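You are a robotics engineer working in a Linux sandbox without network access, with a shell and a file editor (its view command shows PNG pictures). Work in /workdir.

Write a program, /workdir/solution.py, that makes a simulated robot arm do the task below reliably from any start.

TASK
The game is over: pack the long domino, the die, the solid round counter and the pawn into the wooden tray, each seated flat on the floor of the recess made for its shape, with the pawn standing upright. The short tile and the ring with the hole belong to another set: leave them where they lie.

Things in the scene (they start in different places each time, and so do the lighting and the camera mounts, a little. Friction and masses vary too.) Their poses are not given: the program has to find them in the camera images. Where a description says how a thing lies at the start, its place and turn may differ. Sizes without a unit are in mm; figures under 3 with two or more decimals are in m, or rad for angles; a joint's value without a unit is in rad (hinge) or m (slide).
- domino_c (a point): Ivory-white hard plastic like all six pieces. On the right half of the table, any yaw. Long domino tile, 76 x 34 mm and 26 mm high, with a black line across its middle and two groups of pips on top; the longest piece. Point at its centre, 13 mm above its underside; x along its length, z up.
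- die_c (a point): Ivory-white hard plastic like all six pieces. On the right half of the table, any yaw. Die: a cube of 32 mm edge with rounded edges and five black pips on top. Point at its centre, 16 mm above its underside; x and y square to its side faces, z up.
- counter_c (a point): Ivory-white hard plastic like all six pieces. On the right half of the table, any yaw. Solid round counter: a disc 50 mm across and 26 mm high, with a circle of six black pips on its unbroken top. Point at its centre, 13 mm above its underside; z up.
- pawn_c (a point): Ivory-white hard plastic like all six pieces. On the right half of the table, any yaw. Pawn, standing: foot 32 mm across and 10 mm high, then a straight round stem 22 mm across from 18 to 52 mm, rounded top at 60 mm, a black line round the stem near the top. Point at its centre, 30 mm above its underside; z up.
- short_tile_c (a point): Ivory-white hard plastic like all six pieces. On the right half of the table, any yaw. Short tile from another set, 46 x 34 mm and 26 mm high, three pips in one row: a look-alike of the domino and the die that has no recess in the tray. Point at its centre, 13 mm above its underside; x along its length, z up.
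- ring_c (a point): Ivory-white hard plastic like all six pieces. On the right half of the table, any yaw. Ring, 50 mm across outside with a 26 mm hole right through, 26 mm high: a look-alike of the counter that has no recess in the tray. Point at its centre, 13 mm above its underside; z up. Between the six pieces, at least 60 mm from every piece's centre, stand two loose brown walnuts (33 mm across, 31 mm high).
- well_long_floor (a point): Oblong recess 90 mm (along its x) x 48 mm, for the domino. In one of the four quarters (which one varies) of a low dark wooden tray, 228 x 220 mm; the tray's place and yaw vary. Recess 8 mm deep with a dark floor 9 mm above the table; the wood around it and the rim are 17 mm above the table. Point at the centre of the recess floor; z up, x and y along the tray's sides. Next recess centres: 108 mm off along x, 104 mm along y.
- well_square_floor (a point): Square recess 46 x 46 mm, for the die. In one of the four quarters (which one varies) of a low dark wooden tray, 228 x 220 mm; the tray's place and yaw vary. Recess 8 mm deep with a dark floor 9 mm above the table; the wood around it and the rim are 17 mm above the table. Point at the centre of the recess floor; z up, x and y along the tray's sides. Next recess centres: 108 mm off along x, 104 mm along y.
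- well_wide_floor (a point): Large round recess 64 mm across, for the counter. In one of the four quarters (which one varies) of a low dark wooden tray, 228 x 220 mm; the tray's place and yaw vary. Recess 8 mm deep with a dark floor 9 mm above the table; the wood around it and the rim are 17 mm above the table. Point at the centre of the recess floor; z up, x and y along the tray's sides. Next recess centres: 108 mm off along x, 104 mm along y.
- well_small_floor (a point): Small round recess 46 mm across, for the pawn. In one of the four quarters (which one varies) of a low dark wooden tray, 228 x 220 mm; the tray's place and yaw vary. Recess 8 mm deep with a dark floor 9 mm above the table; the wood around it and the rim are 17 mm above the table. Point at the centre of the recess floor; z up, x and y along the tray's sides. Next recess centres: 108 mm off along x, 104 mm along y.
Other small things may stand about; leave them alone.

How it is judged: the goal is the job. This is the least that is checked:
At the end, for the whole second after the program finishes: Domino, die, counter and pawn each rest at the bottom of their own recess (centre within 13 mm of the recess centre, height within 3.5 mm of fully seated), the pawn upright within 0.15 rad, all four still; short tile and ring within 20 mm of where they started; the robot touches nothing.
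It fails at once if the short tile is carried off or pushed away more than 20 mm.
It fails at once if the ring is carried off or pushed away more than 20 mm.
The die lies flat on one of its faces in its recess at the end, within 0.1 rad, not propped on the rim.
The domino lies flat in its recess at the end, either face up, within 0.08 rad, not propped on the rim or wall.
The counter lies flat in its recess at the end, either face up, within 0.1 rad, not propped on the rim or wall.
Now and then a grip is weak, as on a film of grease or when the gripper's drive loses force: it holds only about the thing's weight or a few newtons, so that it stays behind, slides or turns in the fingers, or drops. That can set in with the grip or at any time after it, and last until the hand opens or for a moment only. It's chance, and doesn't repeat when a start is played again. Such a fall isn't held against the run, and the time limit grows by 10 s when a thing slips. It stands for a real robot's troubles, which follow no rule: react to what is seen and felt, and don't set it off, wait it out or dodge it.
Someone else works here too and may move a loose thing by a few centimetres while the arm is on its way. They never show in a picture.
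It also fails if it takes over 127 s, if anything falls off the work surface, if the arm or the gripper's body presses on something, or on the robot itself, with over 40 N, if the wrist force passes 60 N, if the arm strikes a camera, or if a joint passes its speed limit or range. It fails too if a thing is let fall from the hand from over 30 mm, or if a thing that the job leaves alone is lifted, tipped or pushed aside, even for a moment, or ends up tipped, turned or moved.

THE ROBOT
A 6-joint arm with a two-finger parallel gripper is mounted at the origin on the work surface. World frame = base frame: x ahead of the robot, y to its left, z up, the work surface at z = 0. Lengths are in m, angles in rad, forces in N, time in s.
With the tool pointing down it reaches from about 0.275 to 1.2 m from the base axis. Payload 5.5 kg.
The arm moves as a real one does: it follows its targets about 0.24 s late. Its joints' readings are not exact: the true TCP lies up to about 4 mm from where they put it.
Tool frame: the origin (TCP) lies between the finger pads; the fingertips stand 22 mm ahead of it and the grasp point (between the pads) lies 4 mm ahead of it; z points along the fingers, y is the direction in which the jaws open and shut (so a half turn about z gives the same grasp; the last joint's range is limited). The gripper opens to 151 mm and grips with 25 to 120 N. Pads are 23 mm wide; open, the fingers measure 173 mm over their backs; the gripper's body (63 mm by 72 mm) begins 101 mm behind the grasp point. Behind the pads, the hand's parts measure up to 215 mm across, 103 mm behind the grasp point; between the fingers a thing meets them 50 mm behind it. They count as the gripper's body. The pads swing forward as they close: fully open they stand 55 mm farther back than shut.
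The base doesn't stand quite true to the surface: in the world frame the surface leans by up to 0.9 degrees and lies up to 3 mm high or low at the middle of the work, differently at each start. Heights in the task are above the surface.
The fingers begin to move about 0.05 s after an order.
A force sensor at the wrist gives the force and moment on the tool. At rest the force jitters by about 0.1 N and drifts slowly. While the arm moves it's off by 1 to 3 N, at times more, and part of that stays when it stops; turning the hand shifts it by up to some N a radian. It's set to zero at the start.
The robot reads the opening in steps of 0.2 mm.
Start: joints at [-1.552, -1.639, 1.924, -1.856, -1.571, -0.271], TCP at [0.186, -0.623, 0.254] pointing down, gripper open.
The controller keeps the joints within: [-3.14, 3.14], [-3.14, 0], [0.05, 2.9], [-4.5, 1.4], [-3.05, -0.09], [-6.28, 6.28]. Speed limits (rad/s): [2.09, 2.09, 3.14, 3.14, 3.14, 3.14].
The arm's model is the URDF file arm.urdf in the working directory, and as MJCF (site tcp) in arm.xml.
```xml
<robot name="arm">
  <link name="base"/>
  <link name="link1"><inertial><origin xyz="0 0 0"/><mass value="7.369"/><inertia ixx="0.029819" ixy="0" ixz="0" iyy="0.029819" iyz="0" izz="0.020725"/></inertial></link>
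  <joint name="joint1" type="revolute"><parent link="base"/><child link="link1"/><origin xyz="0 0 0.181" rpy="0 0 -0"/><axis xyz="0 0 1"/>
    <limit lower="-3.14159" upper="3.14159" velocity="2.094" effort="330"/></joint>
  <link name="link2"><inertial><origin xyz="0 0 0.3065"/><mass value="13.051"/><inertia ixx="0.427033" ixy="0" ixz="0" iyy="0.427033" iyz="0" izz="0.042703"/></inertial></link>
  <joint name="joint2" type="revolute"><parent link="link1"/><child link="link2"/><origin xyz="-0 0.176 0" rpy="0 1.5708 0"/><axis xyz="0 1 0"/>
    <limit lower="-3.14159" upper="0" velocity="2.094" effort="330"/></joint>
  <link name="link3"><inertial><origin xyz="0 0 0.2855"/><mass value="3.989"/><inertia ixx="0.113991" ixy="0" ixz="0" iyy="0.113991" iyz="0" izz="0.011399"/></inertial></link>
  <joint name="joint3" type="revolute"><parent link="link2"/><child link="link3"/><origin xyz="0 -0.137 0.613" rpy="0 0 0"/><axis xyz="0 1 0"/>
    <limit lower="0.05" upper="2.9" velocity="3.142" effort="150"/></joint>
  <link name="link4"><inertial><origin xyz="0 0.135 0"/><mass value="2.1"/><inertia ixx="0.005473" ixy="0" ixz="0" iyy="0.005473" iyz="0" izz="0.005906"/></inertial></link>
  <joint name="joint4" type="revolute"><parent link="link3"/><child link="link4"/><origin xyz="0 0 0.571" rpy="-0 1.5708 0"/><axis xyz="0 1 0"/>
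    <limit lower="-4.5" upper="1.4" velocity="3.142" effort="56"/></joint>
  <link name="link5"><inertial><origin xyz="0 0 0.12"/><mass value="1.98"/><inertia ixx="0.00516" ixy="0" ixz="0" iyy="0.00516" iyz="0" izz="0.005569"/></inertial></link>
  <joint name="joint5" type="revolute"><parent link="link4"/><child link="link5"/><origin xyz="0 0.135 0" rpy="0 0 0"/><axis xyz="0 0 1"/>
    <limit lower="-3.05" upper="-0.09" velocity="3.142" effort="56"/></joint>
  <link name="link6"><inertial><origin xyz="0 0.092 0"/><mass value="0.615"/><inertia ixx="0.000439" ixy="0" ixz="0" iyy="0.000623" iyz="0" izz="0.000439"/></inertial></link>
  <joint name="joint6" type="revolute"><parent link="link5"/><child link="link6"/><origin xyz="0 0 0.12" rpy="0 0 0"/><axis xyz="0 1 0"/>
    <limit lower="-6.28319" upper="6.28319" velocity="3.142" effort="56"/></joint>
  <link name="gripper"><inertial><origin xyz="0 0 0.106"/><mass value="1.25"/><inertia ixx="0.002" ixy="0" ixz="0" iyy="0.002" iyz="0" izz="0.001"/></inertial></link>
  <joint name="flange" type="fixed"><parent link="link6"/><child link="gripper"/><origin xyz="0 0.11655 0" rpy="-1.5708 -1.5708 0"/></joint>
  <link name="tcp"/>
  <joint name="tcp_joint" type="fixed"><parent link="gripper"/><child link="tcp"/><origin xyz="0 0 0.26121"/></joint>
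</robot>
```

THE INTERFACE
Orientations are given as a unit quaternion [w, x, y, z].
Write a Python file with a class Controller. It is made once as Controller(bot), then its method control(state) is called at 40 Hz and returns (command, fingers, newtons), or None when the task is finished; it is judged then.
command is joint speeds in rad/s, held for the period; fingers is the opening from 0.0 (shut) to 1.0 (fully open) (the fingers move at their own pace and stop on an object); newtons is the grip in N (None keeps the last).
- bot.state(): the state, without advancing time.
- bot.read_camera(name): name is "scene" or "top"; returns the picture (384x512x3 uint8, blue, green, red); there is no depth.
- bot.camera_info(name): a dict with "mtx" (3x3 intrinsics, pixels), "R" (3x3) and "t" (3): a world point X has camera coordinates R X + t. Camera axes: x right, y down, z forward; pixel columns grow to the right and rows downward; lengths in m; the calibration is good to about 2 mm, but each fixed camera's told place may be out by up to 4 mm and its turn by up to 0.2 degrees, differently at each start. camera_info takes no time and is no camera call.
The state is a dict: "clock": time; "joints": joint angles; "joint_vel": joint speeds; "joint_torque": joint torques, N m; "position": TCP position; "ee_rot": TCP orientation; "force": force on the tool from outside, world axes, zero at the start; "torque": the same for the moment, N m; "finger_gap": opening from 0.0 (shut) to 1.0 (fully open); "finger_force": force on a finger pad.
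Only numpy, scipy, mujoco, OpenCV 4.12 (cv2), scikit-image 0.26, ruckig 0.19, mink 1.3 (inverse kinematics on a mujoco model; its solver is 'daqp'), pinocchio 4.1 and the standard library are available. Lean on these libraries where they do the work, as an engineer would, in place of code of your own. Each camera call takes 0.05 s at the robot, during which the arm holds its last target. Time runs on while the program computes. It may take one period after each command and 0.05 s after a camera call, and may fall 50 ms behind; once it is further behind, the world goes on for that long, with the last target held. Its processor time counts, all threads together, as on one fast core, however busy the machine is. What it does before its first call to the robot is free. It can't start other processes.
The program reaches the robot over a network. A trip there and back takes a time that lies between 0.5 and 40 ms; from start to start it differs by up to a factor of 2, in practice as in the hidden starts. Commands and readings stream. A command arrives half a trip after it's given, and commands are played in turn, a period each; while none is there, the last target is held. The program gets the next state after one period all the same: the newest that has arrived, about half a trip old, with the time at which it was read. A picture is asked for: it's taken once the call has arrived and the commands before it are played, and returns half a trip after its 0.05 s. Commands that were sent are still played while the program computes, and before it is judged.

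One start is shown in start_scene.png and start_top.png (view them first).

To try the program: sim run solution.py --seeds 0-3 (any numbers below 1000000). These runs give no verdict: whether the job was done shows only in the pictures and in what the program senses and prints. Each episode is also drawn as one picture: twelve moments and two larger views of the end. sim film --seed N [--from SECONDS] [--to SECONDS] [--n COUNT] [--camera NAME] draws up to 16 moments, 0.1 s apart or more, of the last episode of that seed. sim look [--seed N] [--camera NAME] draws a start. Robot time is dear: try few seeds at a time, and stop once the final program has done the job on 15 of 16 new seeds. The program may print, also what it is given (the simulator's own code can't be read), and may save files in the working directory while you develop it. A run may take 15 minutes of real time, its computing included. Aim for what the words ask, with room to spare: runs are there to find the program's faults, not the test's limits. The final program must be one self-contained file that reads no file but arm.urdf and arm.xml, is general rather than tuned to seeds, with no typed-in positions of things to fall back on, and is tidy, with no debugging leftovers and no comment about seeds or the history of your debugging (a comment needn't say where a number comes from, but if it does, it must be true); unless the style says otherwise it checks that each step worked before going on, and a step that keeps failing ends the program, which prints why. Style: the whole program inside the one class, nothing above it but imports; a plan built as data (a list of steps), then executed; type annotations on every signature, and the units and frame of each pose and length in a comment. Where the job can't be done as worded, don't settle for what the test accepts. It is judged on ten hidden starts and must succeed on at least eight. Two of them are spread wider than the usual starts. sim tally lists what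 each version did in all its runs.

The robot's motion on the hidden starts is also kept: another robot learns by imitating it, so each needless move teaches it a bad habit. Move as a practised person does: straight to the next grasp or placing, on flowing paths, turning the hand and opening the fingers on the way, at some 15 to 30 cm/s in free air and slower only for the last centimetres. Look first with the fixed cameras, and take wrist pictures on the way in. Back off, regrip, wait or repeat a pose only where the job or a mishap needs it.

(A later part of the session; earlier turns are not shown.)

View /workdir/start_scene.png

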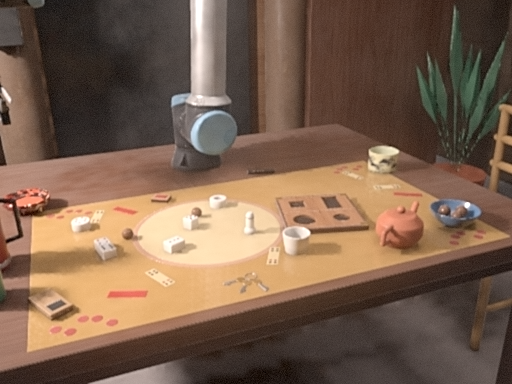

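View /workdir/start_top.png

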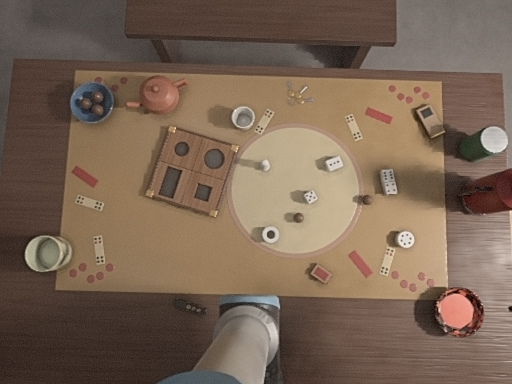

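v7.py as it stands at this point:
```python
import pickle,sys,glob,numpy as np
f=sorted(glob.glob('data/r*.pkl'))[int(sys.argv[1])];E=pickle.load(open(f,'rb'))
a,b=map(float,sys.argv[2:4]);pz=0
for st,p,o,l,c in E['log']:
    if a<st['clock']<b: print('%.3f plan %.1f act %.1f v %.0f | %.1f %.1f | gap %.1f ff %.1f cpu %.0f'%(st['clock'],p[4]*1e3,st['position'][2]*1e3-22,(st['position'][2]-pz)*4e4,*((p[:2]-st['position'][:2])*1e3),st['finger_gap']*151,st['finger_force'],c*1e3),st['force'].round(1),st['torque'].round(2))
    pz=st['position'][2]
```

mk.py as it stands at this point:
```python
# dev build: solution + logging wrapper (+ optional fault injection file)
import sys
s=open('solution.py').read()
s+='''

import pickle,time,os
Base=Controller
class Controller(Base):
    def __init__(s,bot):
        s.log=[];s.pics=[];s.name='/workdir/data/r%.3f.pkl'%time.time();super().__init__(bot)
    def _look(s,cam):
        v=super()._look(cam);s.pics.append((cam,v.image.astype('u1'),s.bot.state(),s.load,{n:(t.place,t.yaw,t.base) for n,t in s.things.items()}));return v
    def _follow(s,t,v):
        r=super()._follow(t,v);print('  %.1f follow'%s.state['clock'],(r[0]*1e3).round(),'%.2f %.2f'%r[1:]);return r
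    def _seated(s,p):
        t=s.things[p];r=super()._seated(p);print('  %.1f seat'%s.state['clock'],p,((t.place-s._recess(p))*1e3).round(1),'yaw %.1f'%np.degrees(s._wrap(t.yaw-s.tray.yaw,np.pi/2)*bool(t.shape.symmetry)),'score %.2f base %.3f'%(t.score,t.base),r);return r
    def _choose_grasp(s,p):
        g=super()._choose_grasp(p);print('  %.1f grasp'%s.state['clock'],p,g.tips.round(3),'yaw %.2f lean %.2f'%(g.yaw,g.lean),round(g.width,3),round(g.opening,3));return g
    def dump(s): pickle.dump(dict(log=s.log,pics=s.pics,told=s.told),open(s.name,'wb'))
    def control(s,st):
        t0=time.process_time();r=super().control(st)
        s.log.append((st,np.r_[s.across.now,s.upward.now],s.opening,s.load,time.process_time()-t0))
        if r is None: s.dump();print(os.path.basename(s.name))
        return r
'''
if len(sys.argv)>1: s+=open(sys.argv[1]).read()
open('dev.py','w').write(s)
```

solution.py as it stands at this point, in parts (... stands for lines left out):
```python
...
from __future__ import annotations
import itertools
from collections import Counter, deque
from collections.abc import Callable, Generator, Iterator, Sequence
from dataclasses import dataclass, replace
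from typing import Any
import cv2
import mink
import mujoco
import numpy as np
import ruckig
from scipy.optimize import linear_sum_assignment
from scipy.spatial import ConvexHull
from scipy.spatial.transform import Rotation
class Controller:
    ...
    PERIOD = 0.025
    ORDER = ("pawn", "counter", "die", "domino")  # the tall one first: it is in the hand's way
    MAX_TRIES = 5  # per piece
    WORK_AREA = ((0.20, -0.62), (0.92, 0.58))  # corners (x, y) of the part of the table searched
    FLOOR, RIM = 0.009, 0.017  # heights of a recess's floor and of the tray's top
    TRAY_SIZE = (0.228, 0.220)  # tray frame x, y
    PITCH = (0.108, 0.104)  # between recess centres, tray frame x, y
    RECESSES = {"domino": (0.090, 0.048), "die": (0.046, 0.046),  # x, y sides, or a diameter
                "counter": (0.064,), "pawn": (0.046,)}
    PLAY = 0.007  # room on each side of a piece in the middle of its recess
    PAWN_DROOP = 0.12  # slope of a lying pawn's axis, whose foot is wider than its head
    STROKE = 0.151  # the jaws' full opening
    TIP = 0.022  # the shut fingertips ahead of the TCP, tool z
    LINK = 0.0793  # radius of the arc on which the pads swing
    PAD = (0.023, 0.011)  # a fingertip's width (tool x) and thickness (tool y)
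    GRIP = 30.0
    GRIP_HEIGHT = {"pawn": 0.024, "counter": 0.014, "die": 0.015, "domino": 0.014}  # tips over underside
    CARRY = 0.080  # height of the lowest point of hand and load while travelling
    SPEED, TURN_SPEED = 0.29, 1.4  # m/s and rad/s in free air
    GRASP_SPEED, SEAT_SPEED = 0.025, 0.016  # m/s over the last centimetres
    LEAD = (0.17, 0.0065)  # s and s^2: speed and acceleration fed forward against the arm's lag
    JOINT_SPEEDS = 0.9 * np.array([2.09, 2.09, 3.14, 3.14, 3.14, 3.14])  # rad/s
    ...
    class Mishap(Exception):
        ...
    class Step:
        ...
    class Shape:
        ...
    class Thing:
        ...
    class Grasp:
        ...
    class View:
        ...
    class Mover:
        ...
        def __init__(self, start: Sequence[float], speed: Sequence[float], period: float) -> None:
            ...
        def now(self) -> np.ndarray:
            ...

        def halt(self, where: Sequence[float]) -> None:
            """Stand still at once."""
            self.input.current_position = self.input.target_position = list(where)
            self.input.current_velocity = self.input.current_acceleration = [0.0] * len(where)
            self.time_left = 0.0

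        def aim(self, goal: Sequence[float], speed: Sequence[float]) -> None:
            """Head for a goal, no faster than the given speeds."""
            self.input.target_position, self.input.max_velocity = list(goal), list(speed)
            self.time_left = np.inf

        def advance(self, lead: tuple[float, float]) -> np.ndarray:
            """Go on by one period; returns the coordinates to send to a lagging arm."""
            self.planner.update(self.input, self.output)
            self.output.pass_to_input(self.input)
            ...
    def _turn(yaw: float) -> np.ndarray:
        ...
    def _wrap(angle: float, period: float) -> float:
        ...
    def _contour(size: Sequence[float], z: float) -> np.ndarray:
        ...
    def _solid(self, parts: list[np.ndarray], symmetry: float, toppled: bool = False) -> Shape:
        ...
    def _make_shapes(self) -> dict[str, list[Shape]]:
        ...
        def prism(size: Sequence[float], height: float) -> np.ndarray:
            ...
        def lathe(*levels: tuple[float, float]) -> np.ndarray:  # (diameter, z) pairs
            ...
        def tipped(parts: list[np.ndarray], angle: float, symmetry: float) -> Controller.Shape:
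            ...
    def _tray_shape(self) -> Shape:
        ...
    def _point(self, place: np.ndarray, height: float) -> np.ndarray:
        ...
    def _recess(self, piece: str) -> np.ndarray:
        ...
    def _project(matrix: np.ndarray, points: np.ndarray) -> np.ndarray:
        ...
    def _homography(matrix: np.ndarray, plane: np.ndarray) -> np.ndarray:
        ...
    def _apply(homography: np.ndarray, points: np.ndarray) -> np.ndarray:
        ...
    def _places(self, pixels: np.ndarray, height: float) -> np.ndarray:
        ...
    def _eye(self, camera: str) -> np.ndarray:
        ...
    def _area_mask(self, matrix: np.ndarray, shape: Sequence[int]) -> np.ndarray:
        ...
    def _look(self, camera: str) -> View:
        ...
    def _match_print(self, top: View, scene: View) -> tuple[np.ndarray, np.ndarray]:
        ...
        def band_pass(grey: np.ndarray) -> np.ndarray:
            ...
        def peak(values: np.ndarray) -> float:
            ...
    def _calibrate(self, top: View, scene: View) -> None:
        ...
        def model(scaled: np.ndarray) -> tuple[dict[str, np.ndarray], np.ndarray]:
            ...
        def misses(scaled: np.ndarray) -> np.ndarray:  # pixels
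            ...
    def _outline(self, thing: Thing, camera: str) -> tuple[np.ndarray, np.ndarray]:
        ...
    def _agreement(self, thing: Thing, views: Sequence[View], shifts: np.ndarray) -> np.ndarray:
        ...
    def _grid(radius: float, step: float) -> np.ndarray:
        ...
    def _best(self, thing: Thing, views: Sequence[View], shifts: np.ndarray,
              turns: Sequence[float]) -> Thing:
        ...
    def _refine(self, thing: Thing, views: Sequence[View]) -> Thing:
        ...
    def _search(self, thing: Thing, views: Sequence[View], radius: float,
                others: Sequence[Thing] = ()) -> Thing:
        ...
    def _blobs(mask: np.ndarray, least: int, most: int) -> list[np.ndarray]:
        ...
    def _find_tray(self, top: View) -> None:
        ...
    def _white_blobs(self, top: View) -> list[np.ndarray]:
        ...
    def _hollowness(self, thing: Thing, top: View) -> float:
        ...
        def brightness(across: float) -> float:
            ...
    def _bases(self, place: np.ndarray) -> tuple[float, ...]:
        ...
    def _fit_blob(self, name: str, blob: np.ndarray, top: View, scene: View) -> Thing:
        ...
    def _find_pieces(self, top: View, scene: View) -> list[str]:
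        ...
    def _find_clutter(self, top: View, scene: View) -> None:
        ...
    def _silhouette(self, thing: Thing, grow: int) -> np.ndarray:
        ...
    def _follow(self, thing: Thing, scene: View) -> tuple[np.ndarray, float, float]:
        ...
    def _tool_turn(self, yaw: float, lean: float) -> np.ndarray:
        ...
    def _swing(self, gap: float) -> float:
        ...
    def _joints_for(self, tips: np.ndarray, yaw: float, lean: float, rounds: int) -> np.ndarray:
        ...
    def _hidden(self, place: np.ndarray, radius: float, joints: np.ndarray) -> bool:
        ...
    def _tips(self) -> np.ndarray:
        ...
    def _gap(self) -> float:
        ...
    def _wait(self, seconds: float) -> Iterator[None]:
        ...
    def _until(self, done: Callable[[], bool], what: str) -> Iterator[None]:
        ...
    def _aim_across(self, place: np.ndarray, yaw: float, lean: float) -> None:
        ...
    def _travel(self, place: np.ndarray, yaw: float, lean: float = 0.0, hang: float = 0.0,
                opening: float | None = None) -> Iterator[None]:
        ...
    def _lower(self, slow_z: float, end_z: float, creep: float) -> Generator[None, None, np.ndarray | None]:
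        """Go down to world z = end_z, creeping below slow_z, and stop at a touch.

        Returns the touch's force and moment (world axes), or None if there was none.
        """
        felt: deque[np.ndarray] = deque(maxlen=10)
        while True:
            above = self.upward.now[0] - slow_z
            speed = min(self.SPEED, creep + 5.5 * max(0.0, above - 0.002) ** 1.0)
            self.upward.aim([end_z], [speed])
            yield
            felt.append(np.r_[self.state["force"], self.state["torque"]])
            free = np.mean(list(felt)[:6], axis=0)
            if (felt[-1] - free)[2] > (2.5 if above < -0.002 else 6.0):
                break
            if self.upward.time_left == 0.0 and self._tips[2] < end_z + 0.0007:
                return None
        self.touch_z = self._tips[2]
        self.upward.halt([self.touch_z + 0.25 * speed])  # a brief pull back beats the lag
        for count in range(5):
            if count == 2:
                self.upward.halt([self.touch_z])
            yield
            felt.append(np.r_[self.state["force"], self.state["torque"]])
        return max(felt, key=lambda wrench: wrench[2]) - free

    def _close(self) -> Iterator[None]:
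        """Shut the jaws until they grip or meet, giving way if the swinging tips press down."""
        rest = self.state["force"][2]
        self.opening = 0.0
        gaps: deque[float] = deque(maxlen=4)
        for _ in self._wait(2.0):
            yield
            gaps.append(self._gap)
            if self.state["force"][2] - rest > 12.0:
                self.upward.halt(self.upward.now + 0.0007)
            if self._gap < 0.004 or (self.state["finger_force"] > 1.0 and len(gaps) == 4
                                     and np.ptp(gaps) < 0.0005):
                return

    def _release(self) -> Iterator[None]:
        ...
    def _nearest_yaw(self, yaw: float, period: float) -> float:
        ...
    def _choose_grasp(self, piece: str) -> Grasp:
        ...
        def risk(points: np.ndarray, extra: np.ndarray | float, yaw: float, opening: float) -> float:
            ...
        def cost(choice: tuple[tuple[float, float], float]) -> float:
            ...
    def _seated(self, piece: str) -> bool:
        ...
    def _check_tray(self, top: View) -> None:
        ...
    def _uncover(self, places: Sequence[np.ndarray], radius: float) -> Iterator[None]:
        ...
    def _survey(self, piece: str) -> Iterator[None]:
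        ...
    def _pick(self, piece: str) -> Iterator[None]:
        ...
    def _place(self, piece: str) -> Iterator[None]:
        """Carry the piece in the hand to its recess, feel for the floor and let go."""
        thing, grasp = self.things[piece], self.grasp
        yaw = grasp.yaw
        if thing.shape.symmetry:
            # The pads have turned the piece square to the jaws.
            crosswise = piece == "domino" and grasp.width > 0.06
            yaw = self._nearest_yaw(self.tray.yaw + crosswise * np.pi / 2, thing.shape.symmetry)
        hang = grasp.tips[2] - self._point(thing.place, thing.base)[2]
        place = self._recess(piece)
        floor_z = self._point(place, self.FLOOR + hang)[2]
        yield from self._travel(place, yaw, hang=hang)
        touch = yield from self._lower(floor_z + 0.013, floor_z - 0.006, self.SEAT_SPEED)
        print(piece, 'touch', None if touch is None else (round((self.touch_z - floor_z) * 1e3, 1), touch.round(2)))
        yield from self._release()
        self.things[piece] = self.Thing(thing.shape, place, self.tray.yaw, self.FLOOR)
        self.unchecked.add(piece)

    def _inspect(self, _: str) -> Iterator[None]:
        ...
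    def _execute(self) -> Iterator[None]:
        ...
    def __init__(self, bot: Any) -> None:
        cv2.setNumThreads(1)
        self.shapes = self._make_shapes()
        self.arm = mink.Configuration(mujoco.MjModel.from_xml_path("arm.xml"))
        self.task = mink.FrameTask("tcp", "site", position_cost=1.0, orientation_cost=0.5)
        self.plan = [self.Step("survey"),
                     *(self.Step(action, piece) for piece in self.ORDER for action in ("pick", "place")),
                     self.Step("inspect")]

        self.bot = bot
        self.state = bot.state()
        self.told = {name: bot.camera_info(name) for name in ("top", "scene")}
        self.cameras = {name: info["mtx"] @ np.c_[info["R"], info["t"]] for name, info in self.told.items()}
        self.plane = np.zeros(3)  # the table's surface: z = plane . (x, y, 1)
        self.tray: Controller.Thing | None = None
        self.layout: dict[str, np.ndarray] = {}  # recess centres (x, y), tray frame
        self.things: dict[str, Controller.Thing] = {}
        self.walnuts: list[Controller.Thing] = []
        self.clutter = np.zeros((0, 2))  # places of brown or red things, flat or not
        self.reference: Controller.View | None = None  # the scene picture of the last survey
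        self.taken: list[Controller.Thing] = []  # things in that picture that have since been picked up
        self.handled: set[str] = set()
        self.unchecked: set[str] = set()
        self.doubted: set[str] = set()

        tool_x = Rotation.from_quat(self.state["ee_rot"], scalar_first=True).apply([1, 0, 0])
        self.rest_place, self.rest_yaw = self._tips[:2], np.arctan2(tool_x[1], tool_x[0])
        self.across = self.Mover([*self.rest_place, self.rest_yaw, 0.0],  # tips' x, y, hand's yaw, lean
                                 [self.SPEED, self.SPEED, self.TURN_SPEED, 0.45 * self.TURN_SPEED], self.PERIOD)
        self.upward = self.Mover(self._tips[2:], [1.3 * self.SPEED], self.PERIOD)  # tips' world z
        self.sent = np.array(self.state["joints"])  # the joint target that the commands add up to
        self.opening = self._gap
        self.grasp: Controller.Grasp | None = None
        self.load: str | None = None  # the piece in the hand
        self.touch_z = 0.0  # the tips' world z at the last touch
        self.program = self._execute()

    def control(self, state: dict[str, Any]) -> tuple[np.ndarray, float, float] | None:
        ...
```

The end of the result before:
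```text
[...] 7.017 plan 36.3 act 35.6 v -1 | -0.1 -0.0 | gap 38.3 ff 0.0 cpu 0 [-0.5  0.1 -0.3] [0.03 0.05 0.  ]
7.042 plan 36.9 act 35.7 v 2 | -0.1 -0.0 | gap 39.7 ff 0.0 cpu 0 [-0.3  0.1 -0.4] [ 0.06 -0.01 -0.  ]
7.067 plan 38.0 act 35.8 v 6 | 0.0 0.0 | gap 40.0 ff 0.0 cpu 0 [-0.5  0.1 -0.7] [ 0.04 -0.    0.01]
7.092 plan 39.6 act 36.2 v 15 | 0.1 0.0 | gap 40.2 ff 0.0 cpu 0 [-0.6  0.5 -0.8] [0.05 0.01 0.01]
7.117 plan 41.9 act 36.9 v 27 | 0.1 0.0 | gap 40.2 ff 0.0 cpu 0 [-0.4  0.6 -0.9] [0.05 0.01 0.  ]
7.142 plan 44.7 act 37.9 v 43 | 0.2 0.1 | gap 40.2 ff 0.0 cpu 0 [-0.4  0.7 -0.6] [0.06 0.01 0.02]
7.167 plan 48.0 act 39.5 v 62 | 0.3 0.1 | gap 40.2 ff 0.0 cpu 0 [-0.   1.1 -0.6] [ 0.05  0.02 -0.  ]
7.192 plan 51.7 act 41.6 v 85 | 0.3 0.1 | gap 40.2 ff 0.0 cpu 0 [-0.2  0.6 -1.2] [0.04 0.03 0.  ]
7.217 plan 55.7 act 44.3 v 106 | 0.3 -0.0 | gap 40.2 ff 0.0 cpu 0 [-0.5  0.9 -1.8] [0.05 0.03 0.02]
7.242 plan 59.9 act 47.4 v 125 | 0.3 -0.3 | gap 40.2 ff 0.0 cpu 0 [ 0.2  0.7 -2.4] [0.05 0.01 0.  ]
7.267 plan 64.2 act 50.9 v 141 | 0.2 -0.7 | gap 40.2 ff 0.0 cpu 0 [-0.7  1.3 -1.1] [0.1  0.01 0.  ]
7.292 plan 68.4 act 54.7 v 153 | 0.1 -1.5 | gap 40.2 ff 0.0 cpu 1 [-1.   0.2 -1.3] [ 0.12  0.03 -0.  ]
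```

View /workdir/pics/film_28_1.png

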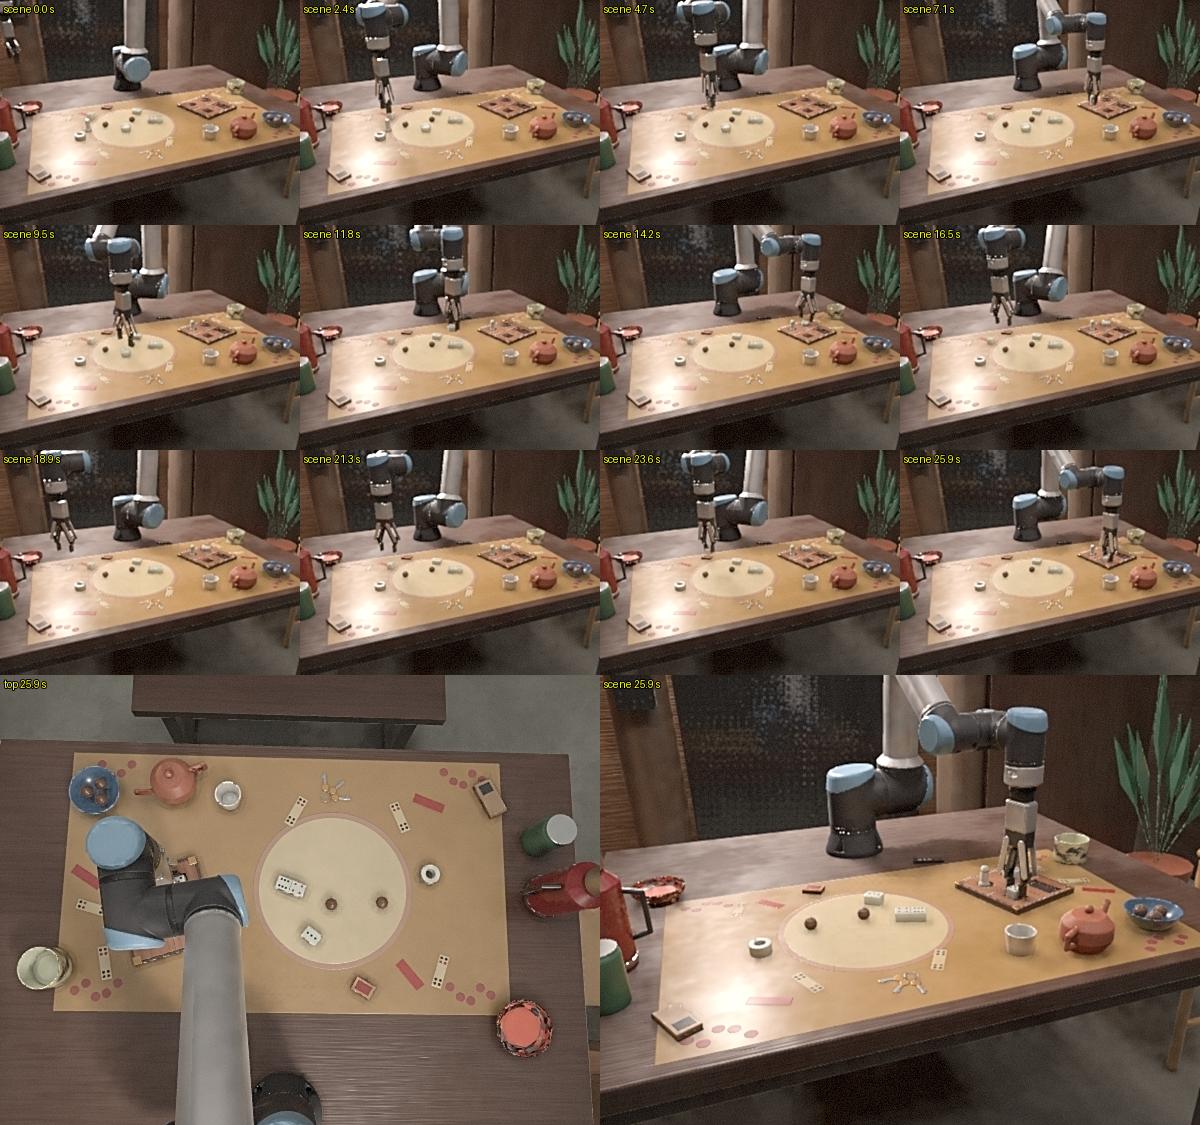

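```bash
cd /workdir; python - <<'E'
s=open('solution.py').read()
s=s.replace('''        def aim(self, goal: Sequence[float], speed: Sequence[float]) -> None:
            """Head for a goal, no faster than the given speeds."""
            self.input.target_position, self.input.max_velocity = list(goal), list(speed)
''','''        def aim(self, goal: Sequence[float], speed: Sequence[float], arrival: float = 0.0) -> None:
            """Head for a goal, no faster than the given speeds, to pass it at the arrival speed."""
            self.input.target_position, self.input.max_velocity = list(goal), list(speed)
            self.input.target_velocity = [arrival] * len(goal)
''')
s=s.replace('''            self.input.current_velocity = self.input.current_acceleration = [0.0] * len(where)
''','''            self.input.current_velocity = self.input.target_velocity = [0.0] * len(where)
            self.input.current_acceleration = [0.0] * len(where)
''')
a=s.index("        felt: deque[np.ndarray]");b=s.index("    def _close(")
s=s[:a]+'''        felt: deque[np.ndarray] = deque(maxlen=8)
        creeping = 0  # periods spent at the creeping speed
        fast = self.upward.now[0] > slow_z + 0.004
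        if fast:
            self.upward.aim([slow_z], [self.SPEED], -creep)
        while True:
            if not creeping and (not fast or self.upward.time_left == 0.0):
                self.upward.aim([end_z], [creep])
                fast = False
            creeping += not fast
            yield
            felt.append(np.r_[self.state["force"], self.state["torque"]])
            free = np.median(list(felt)[:6], axis=0)
            if (felt[-1] - free)[2] > (3.0 if creeping > 10 else 7.0):
                break
            if creeping and self.upward.time_left == 0.0:
                return None
        self.touch_z = self._tips[2]
        self.upward.halt([self.touch_z + (0.02 if fast else 0.25 * creep)])  # a brief pull beats the lag
        for count in range(4):
            if count == 2:
                self.upward.halt([self.touch_z + 0.0003])
            yield
            felt.append(np.r_[self.state["force"], self.state["torque"]])
        return max(felt, key=lambda wrench: wrench[2]) - free

'''+s[b:]
s=s.replace("[1.3 * self.SPEED]","[1.1 * self.SPEED]").replace("floor_z + 0.013","floor_z + 0.014")
open('solution.py','w').write(s)
E
sed -i 's/^Base=Controller/np.set_printoptions(suppress=True,linewidth=200)\nBase=Controller/' mk.py; python mk.py; sim run dev.py --seeds 1-4; python v7.py -1 2 4.3
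```

```text
seed 1: ran (35.32 s, 0.38 s of it while the program computed)
  peaks (forces smoothed over 0.04 s; joint_speed as a share of its limit): {'wrist_N': 21.09, 'joint_speed': 0.35}
  printed:
      0.4 grasp pawn [ 0.538 -0.327  0.022] yaw -1.28 lean 0.00 0.022 0.054
      2.2 follow [0. 0.] 0.97 0.97
    pawn touch (np.float64(-0.9), array([-5.59, -1.42, 26.16, -0.66,  2.56, -0.04]))
      8.3 grasp counter [ 0.596 -0.164  0.008] yaw -1.28 lean 0.00 0.05 0.082
      10.3 follow [0. 0.] 0.99 0.99
      11.7 seat pawn [-1.  -3.3] yaw 0.0 score 0.82 base 0.009 True
    counter touch (np.float64(-0.5), array([-6.55, -2.2 , 27.23, -1.29,  2.89, -0.02]))
      16.4 grasp die [ 0.408 -0.296  0.013] yaw -0.72 lean 0.00 0.031 0.063
      19.1 follow [0. 0.] 0.94 0.94
      20.5 seat counter [-0.7 -6. ] yaw 0.0 score 0.77 base 0.009 True
    die touch (np.float64(-0.4), array([-5.47, -1.09, 27.33, -0.55,  2.53, -0.03]))
      25.4 grasp domino [ 0.562 -0.007  0.01 ] yaw -1.92 lean 0.00 0.034 0.066
      26.9 follow [0. 0.] 0.96 0.96
      28.3 seat die [-1.7 -3.4] yaw -4.3 score 0.64 base 0.009 True
    domino touch (np.float64(-0.1), array([-6.22, -2.44, 26.03, -0.89,  2.61,  0.01]))
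      33.9 seat domino [-1.4  0. ] yaw -2.0 score 0.73 base 0.009 True
    doubted set()
    r1799220683.722.pkl
seed 2: ran (36.7 s, 1.31 s of it while the program computed)
  peaks (forces smoothed over 0.04 s; joint_speed as a share of its limit): {'wrist_N': 21.83, 'joint_speed': 0.36}; upsets: ['domino was moved 19 mm at 2.4 s']
  printed:
      0.5 grasp pawn [ 0.653 -0.125  0.024] yaw -1.28 lean 0.00 0.022 0.054
      3.0 follow [1. 0.] 0.86 0.85
    pawn touch (np.float64(-0.9), array([-6.3 , -0.12, 23.16, -0.06,  2.37, -0.01]))
      8.0 grasp counter [ 0.369 -0.388  0.006] yaw -0.41 lean 0.00 0.05 0.082
      10.4 follow [0. 0.] 0.94 0.94
      11.8 seat pawn [-2.6 -3.3] yaw 0.0 score 0.84 base 0.009 True
    counter touch (np.float64(-1.3), array([-4.33, -0.22, 22.46,  0.51,  1.64,  0.03]))
      16.2 grasp die [ 0.477 -0.412  0.01 ] yaw -0.70 lean 0.00 0.031 0.063
      18.3 follow [0. 0.] 0.95 0.95
      19.7 seat counter [-0.4 -0.3] yaw 0.0 score 0.93 base 0.009 True
    die touch (np.float64(-1.6), array([-6.35,  1.04, 26.5 ,  0.61,  2.34, -0.  ]))
      24.1 grasp domino [ 0.562 -0.164  0.012] yaw -1.56 lean 0.00 0.034 0.066
      25.6 follow [16. -9.] 0.80 0.37
    25.6 s: the domino has been moved
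      26.8 seat die [ 0.3 -1.7] yaw 1.5 score 0.75 base 0.009 True
      27.8 grasp domino [ 0.579 -0.173  0.012] yaw -1.60 lean 0.00 0.034 0.066
      28.5 follow [0. 0.] 0.93 0.93
    domino touch (np.float64(-0.9), array([-6.37, -0.16, 23.58,  0.14,  2.12,  0.02]))
      35.4 seat domino [-2.7 -1.7] yaw -0.5 score 0.77 base 0.009 True
    doubted set()
    r1799220683.730.pkl
seed 3: ran (36.46 s, 1.49 s of it while the program computed)
  peaks (forces smoothed over 0.04 s; joint_speed as a share of its limit): {'wrist_N': 22.62, 'joint_speed': 0.38}; upsets: ['domino was moved 25 mm at 1.5 s']
  printed:
      0.5 grasp pawn [ 0.408 -0.498  0.019] yaw -1.28 lean 0.00 0.022 0.054
      1.6 follow [0. 0.] 0.99 0.99
    pawn touch (np.float64(-0.0), array([-6.  , -1.63, 26.04, -0.65,  2.5 ,  0.01]))
      8.3 grasp counter [ 0.457 -0.08   0.008] yaw -1.28 lean 0.00 0.05 0.082
      9.9 follow [0. 0.] 0.99 0.99
      11.3 seat pawn [-3.7 -3.3] yaw 0.0 score 0.83 base 0.009 True
    counter touch (np.float64(0.3), array([-8.35, -0.1 , 28.78,  0.01,  3.36, -0.04]))
      14.8 grasp die [ 0.537 -0.175  0.012] yaw -1.54 lean 0.00 0.031 0.063
      16.5 follow [0. 0.] 0.99 0.99
      17.9 seat counter [-3.3 -2.3] yaw 0.0 score 0.89 base 0.009 True
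    die touch (np.float64(3.5), array([-3.33, -1.45, 18.59, -0.42,  1.48,  0.02]))
      21.9 grasp domino [ 0.549 -0.356  0.011] yaw -1.79 lean 0.00 0.034 0.066
      24.5 follow [-12.  22.] 0.85 0.23
    24.5 s: the domino has been moved
      25.8 seat die [-6. -4.] yaw -1.1 score 0.66 base 0.009 True
      27.0 grasp domino [ 0.536 -0.335  0.011] yaw -1.79 lean 0.00 0.034 0.06
      27.8 follow [1. 0.] 0.99 0.99
    domino touch (np.float64(0.7), array([-4.93, -0.84, 21.45,  0.15,  1.85,  0.03]))
      35.1 seat domino [-1.6 -3.3] yaw 1.1 score 0.78 base 0.009 True
    doubted set()
    r1799220683.745.pkl
seed 4: ran (35.26 s, 0.54 s of it while the program computed)
  peaks (forces smoothed over 0.04 s; joint_speed as a share of its limit): {'wrist_N': 20.99, 'joint_speed': 0.43}
  printed:
      0.5 grasp pawn [ 0.65  -0.223  0.024] yaw -1.28 lean 0.00 0.022 0.054
      2.8 follow [0. 0.] 1.00 1.00
    pawn touch (np.float64(-0.8), array([-5.65,  0.39, 26.88, -0.18,  2.54, -0.02]))
      8.4 grasp counter [ 0.525 -0.13   0.012] yaw -0.41 lean 0.00 0.05 0.082
      10.1 follow [0. 0.] 0.99 0.99
      11.4 seat pawn [-1.  -1.7] yaw 0.0 score 0.86 base 0.009 True
    counter touch (np.float64(-0.4), array([-5.64, -0.18, 25.96,  0.09,  2.18, -0.02]))
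      15.2 grasp die [ 0.493 -0.214  0.015] yaw -0.04 lean 0.00 0.031 0.063
      17.1 follow [1. 0.] 0.97 0.97
      18.5 seat counter [ 0. -2.] yaw 0.0 score 0.86 base 0.009 True
    die touch (np.float64(-1.2), array([-0.39, -0.63,  3.34, -0.24,  0.11,  0.  ]))
      22.9 grasp domino [ 0.392 -0.381  0.015] yaw -1.10 lean 0.00 0.034 0.066
      25.8 follow [0. 0.] 0.98 0.98
      27.2 seat die [-0.7 -3. ] yaw 0.0 score 0.67 base 0.009 True
    domino touch (np.float64(-0.8), array([-4.82, -0.89, 24.75,  0.  ,  2.09,  0.01]))
      33.8 seat domino [ 0.  -0.7] yaw -0.6 score 0.73 base 0.009 True
    doubted set()
    r1799220683.871.pkl
seed 1 drawn, picture: /workdir/pics/film_32_1.png
seed 2 drawn, picture: /workdir/pics/film_32_2.png
seed 3 drawn, picture: /workdir/pics/film_32_3.png
seed 4 drawn, picture: /workdir/pics/film_32_4.png
4 run
2.017 plan 149.8 act 154.7 v -57 | 17.9 17.4 | gap 54.1 ff 0.0 cpu 0 [-1.   0.3  1. ] [ 0.02 -0.02 -0.01]
2.042 plan 148.4 act 153.3 v -57 | 17.9 17.4 | gap 54.1 ff 0.0 cpu 0 [ 0.1 -0.1  0.9] [ 0.03 -0.01 -0.  ]
2.067 plan 146.9 act 151.9 v -57 | 17.9 17.4 | gap 54.1 ff 0.0 cpu 0 [1.  1.  1.7] [ 0.02 -0.    0.01]
2.092 plan 145.5 act 150.5 v -57 | 17.9 17.4 | gap 54.1 ff 0.0 cpu 1 [-0.1 -0.3  1. ] [ 0.02 -0.02 -0.02]
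2.117 plan 144.0 act 149.0 v -57 | 17.9 17.4 | gap 54.1 ff 0.0 cpu 0 [-1.3  0.1  1.6] [ 0.02 -0.01 -0.  ]
2.142 plan 142.6 act 147.6 v -57 | 17.9 17.4 | gap 54.1 ff 0.0 cpu 0 [-0.4  2.6  0.4] [ 0.03 -0.01 -0.  ]
2.167 plan 141.1 act 146.2 v -57 | 18.0 17.5 | gap 54.1 ff 0.0 cpu 0 [-0.5 -0.2  0.5] [ 0.02 -0.03 -0.01]
2.192 plan 139.7 act 144.8 v -57 | 18.0 17.5 | gap 54.1 ff 0.0 cpu 1 [ 0.1 -0.3  0.6] [ 0.02 -0.02 -0.01]
2.217 plan 138.3 act 143.3 v -57 | 18.0 17.5 | gap 54.1 ff 0.0 cpu 0 [-0.1  0.9  0.4] [ 0.03 -0.01 -0.01]
2.242 plan 136.8 act 141.9 v -57 | 18.0 17.5 | gap 54.1 ff 0.0 cpu 0 [-0.3 -0.4 -0. ] [ 0.04 -0.02  0.  ]
2.267 plan 135.4 act 140.5 v -57 | 18.0 17.5 | gap 54.1 ff 0.0 cpu 0 [-0.1 -0.4 -0.5] [ 0.02 -0.02  0.  ]
2.292 plan 133.9 act 139.0 v -57 | 18.0 17.5 | gap 54.1 ff 0.0 cpu 0 [ 0.2  1.1 -0. ] [ 0.03 -0.    0.01]
2.317 plan 132.5 act 137.6 v -57 | 18.0 17.5 | gap 54.1 ff 0.0 cpu 0 [-1.1  1.7  0.3] [ 0.01 -0.02 -0.01]
2.342 plan 131.1 act 136.2 v -57 | 18.0 17.5 | gap 54.1 ff 0.0 cpu 0 [ 0.2  0.3 -0.2] [ 0.02 -0.03 -0.  ]
2.367 plan 129.6 act 134.7 v -57 | 18.1 17.5 | gap 54.1 ff 0.0 cpu 0 [ 0.8 -0.6 -0.6] [ 0.02 -0.01 -0.  ]
2.392 plan 128.2 act 133.3 v -57 | 18.1 17.5 | gap 54.1 ff 0.0 cpu 0 [ 0.6 -0.3 -1. ] [ 0.   -0.02 -0.01]
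2.417 plan 126.7 act 131.9 v -57 | 18.1 17.6 | gap 54.1 ff 0.0 cpu 0 [ 0.1 -0.1 -0.9] [ 0.01 -0.04 -0.01]
2.442 plan 125.3 act 130.4 v -57 | 18.1 17.6 | gap 54.1 ff 0.0 cpu 0 [ 0.2 -0.3  0.4] [0. 0. 0.]
2.467 plan 123.8 act 129.0 v -57 | 18.1 17.6 | gap 54.1 ff 0.0 cpu 0 [ 0.6 -0.9  0.6] [ 0.02 -0.01 -0.  ]
2.492 plan 122.4 act 127.6 v -57 | 18.1 17.6 | gap 54.1 ff 0.0 cpu 0 [-0.1 -1.   0.2] [ 0.03  0.   -0.  ]
2.517 plan 121.0 act 126.2 v -57 | 18.1 17.6 | gap 54.1 ff 0.0 cpu 0 [ 0.2 -0.5  0.8] [ 0.05 -0.02  0.  ]
2.542 plan 119.5 act 124.7 v -57 | 18.1 17.6 | gap 54.1 ff 0.0 cpu 0 [-0.9 -0.3  0.3] [ 0.02 -0.02 -0.  ]
2.567 plan 118.1 act 123.3 v -57 | 18.1 17.6 | gap 54.1 ff 0.0 cpu 0 [-0.3  0.4 -1. ] [ 0.03 -0.01  0.  ]
2.592 plan 116.6 act 121.9 v -57 | 18.1 17.6 | gap 54.1 ff 0.0 cpu 1 [-0.6 -0.6 -0.2] [ 0.05 -0.01 -0.01]
2.617 plan 115.2 act 120.4 v -57 | 18.1 17.6 | gap 54.1 ff 0.0 cpu 1 [ 1.  -1.3  0.9] [ 0.02 -0.01  0.  ]
2.642 plan 113.7 act 119.0 v -57 | 18.1 17.6 | gap 54.1 ff 0.0 cpu 1 [0.  0.  1.9] [ 0.03 -0.03 -0.01]
2.667 plan 112.3 act 117.6 v -57 | 17.9 17.4 | gap 54.1 ff 0.0 cpu 2 [-0.1 -0.2  0.6] [ 0.01 -0.    0.  ]
2.692 plan 110.9 act 116.1 v -57 | 17.6 17.1 | gap 54.1 ff 0.0 cpu 0 [0.8 0.3 0.5] [ 0.04 -0.06 -0.02]
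2.717 plan 109.4 act 114.7 v -57 | 17.0 16.6 | gap 54.1 ff 0.0 cpu 0 [ 0.1  0.6 -0.2] [ 0.08 -0.07 -0.01]
2.742 plan 108.0 act 113.3 v -57 | 16.2 15.9 | gap 54.1 ff 0.0 cpu 0 [0.6 1.3 0.4] [ 0.11 -0.12 -0.  ]
2.767 plan 106.5 act 111.8 v -57 | 15.2 15.0 | gap 54.1 ff 0.0 cpu 9 [0.3 0.4 1.1] [ 0.12 -0.15 -0.01]
2.842 plan 105.0 act 107.5 v -173 | 5.5 6.3 | gap 54.1 ff 0.0 cpu 0 [ 2.4  2.3 -0.3] [ 0.23 -0.27 -0.01]
2.867 plan 103.2 act 106.2 v -54 | 5.0 5.7 | gap 54.1 ff 0.0 cpu 0 [ 1.2  1.2 -1. ] [ 0.23 -0.25 -0.01]
2.892 plan 101.2 act 104.9 v -52 | 4.5 5.1 | gap 54.1 ff 0.0 cpu 0 [1.4 2.3 0.9] [ 0.23 -0.21 -0.02]
2.917 plan 98.9 act 103.5 v -53 | 3.8 4.4 | gap 54.1 ff 0.0 cpu 0 [1.6 2.4 0.9] [ 0.22 -0.21  0.01]
2.942 plan 96.1 act 102.1 v -57 | 3.0 3.7 | gap 54.1 ff 0.0 cpu 1 [1.6 3.3 0.9] [ 0.2  -0.22  0.  ]
2.967 plan 92.8 act 100.4 v -67 | 2.2 2.9 | gap 54.1 ff 0.0 cpu 0 [1.1 3.5 1.2] [ 0.22 -0.23 -0.01]
2.992 plan 89.1 act 98.3 v -85 | 1.3 2.1 | gap 54.1 ff 0.0 cpu 0 [1.7 2.  1.1] [ 0.2  -0.21 -0.02]
3.017 plan 85.0 act 95.8 v -102 | 0.5 1.5 | gap 54.1 ff 0.0 cpu 0 [0.7 1.2 1. ] [ 0.18 -0.19  0.  ]
3.042 plan 80.7 act 92.7 v -121 | -0.1 1.0 | gap 54.1 ff 0.0 cpu 1 [1.2 0.5 0.2] [ 0.17 -0.15 -0.01]
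3.067 plan 76.2 act 89.2 v -139 | -0.6 0.6 | gap 54.1 ff 0.0 cpu 1 [1.1 0.5 0.3] [ 0.13 -0.15 -0.  ]
3.092 plan 71.6 act 85.3 v -159 | -0.8 0.3 | gap 54.1 ff 0.0 cpu 0 [ 0.2  0.2 -0.4] [ 0.11 -0.08  0.  ]
3.117 plan 67.1 act 81.1 v -165 | -0.8 0.2 | gap 54.1 ff 0.0 cpu 0 [0.3 1.1 1.4] [ 0.07 -0.06 -0.01]
3.142 plan 62.6 act 76.9 v -170 | -0.9 0.2 | gap 54.1 ff 0.0 cpu 1 [0.2 1.5 1.4] [ 0.04 -0.03 -0.  ]
3.167 plan 58.4 act 72.5 v -174 | -0.8 0.2 | gap 54.1 ff 0.0 cpu 0 [ 1.2 -0.4  1.2] [ 0.01 -0.04  0.01]
3.192 plan 54.4 act 68.2 v -175 | -0.8 0.2 | gap 54.1 ff 0.0 cpu 0 [1.9 0.1 0.1] [ 0.03 -0.03 -0.01]
3.217 plan 50.9 act 63.9 v -172 | -0.7 0.2 | gap 54.1 ff 0.0 cpu 0 [1.2 0.9 0.4] [ 0.04 -0.03 -0.01]
3.242 plan 47.8 act 59.7 v -165 | -0.6 0.1 | gap 54.1 ff 0.0 cpu 0 [ 0.6  0.7 -1.7] [ 0.03 -0.02  0.01]
3.267 plan 45.2 act 55.9 v -153 | -0.5 0.1 | gap 54.1 ff 0.0 cpu 0 [ 1.4  0.2 -0.9] [ 0.03 -0.03 -0.02]
3.292 plan 43.2 act 52.4 v -140 | -0.4 0.1 | gap 54.1 ff 0.0 cpu 0 [ 1.1  0.4 -0.7] [ 0.03 -0.02 -0.01]
3.317 plan 41.6 act 49.3 v -123 | -0.3 0.1 | gap 54.1 ff 0.0 cpu 0 [ 1.4 -0.4 -0.1] [ 0.03 -0.04 -0.01]
3.342 plan 40.4 act 46.7 v -106 | -0.2 0.0 | gap 54.1 ff 0.0 cpu 0 [ 1.  -0.4 -1.2] [ 0.03 -0.02 -0.01]
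3.367 plan 39.5 act 44.5 v -86 | -0.0 -0.0 | gap 54.1 ff 0.0 cpu 0 [ 1.1  0.9 -0.7] [ 0.04 -0.01 -0.01]
3.392 plan 38.7 act 42.8 v -68 | 0.0 -0.1 | gap 54.1 ff 0.0 cpu 0 [ 1.4  0.4 -0.9] [ 0.03 -0.02 -0.  ]
3.417 plan 38.1 act 41.5 v -54 | 0.1 -0.1 | gap 54.1 ff 0.0 cpu 0 [ 1.1 -0.1 -0.9] [ 0.03 -0.03  0.01]
3.442 plan 37.5 act 40.4 v -42 | 0.1 -0.1 | gap 54.1 ff 0.0 cpu 0 [ 1.5 -0.1 -0.4] [ 0.03 -0.02 -0.01]
3.467 plan 36.8 act 39.5 v -35 | 0.1 -0.1 | gap 54.1 ff 0.0 cpu 0 [ 0.8  0.1 -0.6] [ 0.04 -0.03  0.  ]
3.492 plan 36.2 act 38.8 v -30 | 0.0 -0.0 | gap 54.1 ff 0.0 cpu 1 [ 0.4  0.6 -0.3] [ 0.02 -0.01 -0.01]
3.517 plan 35.6 act 38.1 v -28 | 0.0 -0.0 | gap 54.1 ff 0.0 cpu 0 [0.1 0.4 0.6] [ 0.03 -0.04 -0.02]
3.542 plan 35.0 act 37.4 v -28 | -0.0 0.0 | gap 54.1 ff 0.0 cpu 1 [0.5 0.4 0.1] [ 0.05 -0.01 -0.  ]
3.567 plan 34.3 act 36.7 v -27 | -0.0 0.0 | gap 54.1 ff 0.0 cpu 1 [0.9 0.2 0.3] [ 0.02 -0.03 -0.01]
3.592 plan 33.7 act 36.0 v -27 | -0.0 0.0 | gap 54.1 ff 0.0 cpu 0 [0.8 0.5 0.1] [ 0.04 -0.04  0.01]
3.617 plan 33.1 act 35.4 v -27 | -0.0 0.0 | gap 54.1 ff 0.0 cpu 0 [ 0.7  0.8 -0.1] [ 0.03 -0.03 -0.  ]
3.642 plan 32.5 act 34.7 v -26 | -0.0 0.0 | gap 54.1 ff 0.0 cpu 1 [ 0.6  1.1 -0.7] [ 0.04 -0.04 -0.01]
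3.667 plan 31.8 act 34.1 v -26 | -0.0 0.0 | gap 54.1 ff 0.0 cpu 0 [ 0.1  0.4 -0.4] [ 0.04 -0.04 -0.01]
3.692 plan 31.2 act 33.4 v -26 | -0.0 0.0 | gap 54.1 ff 0.0 cpu 0 [ 0.1  0.2 -0.1] [ 0.03 -0.02 -0.01]
3.717 plan 30.6 act 32.8 v -26 | -0.0 0.0 | gap 54.1 ff 0.0 cpu 2 [0.6 0.3 0.5] [ 0.03 -0.01  0.01]
3.742 plan 30.0 act 32.1 v -25 | -0.0 0.0 | gap 54.1 ff 0.0 cpu 1 [0.3 0.2 0.2] [ 0.03  0.   -0.01]
3.767 plan 29.3 act 31.5 v -25 | -0.0 0.0 | gap 54.1 ff 0.0 cpu 0 [0.2 0.7 0.1] [ 0.04 -0.01 -0.01]
3.792 plan 28.7 act 30.9 v -25 | -0.0 0.0 | gap 54.1 ff 0.0 cpu 1 [0.4 0.7 0.2] [ 0.03 -0.02  0.  ]
3.817 plan 28.1 act 30.2 v -25 | -0.0 0.0 | gap 54.1 ff 0.0 cpu 0 [0.  0.4 0.5] [ 0.04 -0.01 -0.02]
3.842 plan 27.5 act 29.6 v -25 | -0.0 0.0 | gap 54.1 ff 0.0 cpu 1 [0.  0.4 0.7] [ 0.04 -0.01 -0.01]
3.867 plan 26.8 act 29.0 v -25 | -0.0 0.0 | gap 54.1 ff 0.0 cpu 0 [ 0.1  0.4 -0. ] [ 0.03 -0.01 -0.  ]
3.892 plan 26.2 act 28.4 v -25 | -0.0 0.0 | gap 54.1 ff 0.0 cpu 1 [ 0.1  0.3 -0.4] [ 0.04 -0.02 -0.  ]
3.917 plan 25.6 act 27.7 v -25 | -0.0 0.0 | gap 54.1 ff 0.0 cpu 0 [-0.1  0.6 -0.5] [ 0.04 -0.02 -0.  ]
3.942 plan 25.0 act 27.1 v -25 | -0.0 0.0 | gap 54.1 ff 0.0 cpu 0 [-0.   0.1 -0.2] [ 0.03 -0.03  0.01]
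3.967 plan 24.5 act 26.5 v -25 | -0.0 0.0 | gap 54.1 ff 0.0 cpu 0 [ 0.1 -0.2 -0.3] [ 0.03 -0.02 -0.  ]
3.992 plan 24.2 act 25.9 v -25 | -0.0 0.0 | gap 54.1 ff 0.0 cpu 0 [ 0.3 -0.3 -0.3] [ 0.04 -0.03 -0.02]
4.017 plan 24.1 act 25.3 v -23 | -0.0 0.0 | gap 54.1 ff 0.0 cpu 0 [ 0.5 -0.  -0.7] [ 0.01 -0.02 -0.02]
4.042 plan 24.0 act 24.8 v -19 | 0.0 -0.0 | gap 54.1 ff 0.0 cpu 0 [ 0.1 -0.1 -1.1] [ 0.04 -0.02 -0.  ]
4.067 plan 24.0 act 24.4 v -13 | 0.1 -0.0 | gap 54.1 ff 0.0 cpu 0 [-0.   0.4 -0.9] [0.03 0.01 0.01]
4.092 plan 24.0 act 24.3 v -7 | 0.1 -0.1 | gap 54.1 ff 0.0 cpu 1 [ 0.2  0.2 -0.4] [ 0.05  0.   -0.  ]
4.117 plan 24.0 act 24.2 v -3 | 0.1 -0.1 | gap 54.1 ff 0.0 cpu 6 [ 0.2  0.2 -0.2] [ 0.02 -0.01 -0.01]
4.200 plan 24.0 act 24.1 v -3 | 0.0 -0.0 | gap 46.4 ff 0.0 cpu 0 [0.3 0.1 0. ] [ 0.02 -0.03 -0.01]
4.225 plan 24.0 act 24.1 v -1 | 0.0 -0.0 | gap 42.4 ff 0.0 cpu 0 [0.4 0.1 0.1] [ 0.01 -0.03  0.  ]
4.250 plan 24.0 act 24.1 v -0 | 0.0 -0.0 | gap 38.3 ff 0.0 cpu 1 [0.3 0.1 0.1] [ 0.03 -0.01 -0.01]
4.275 plan 24.0 act 24.1 v -0 | 0.0 -0.0 | gap 34.2 ff 0.0 cpu 0 [0.3 0.1 0. ] [ 0.03 -0.02 -0.  ]
```

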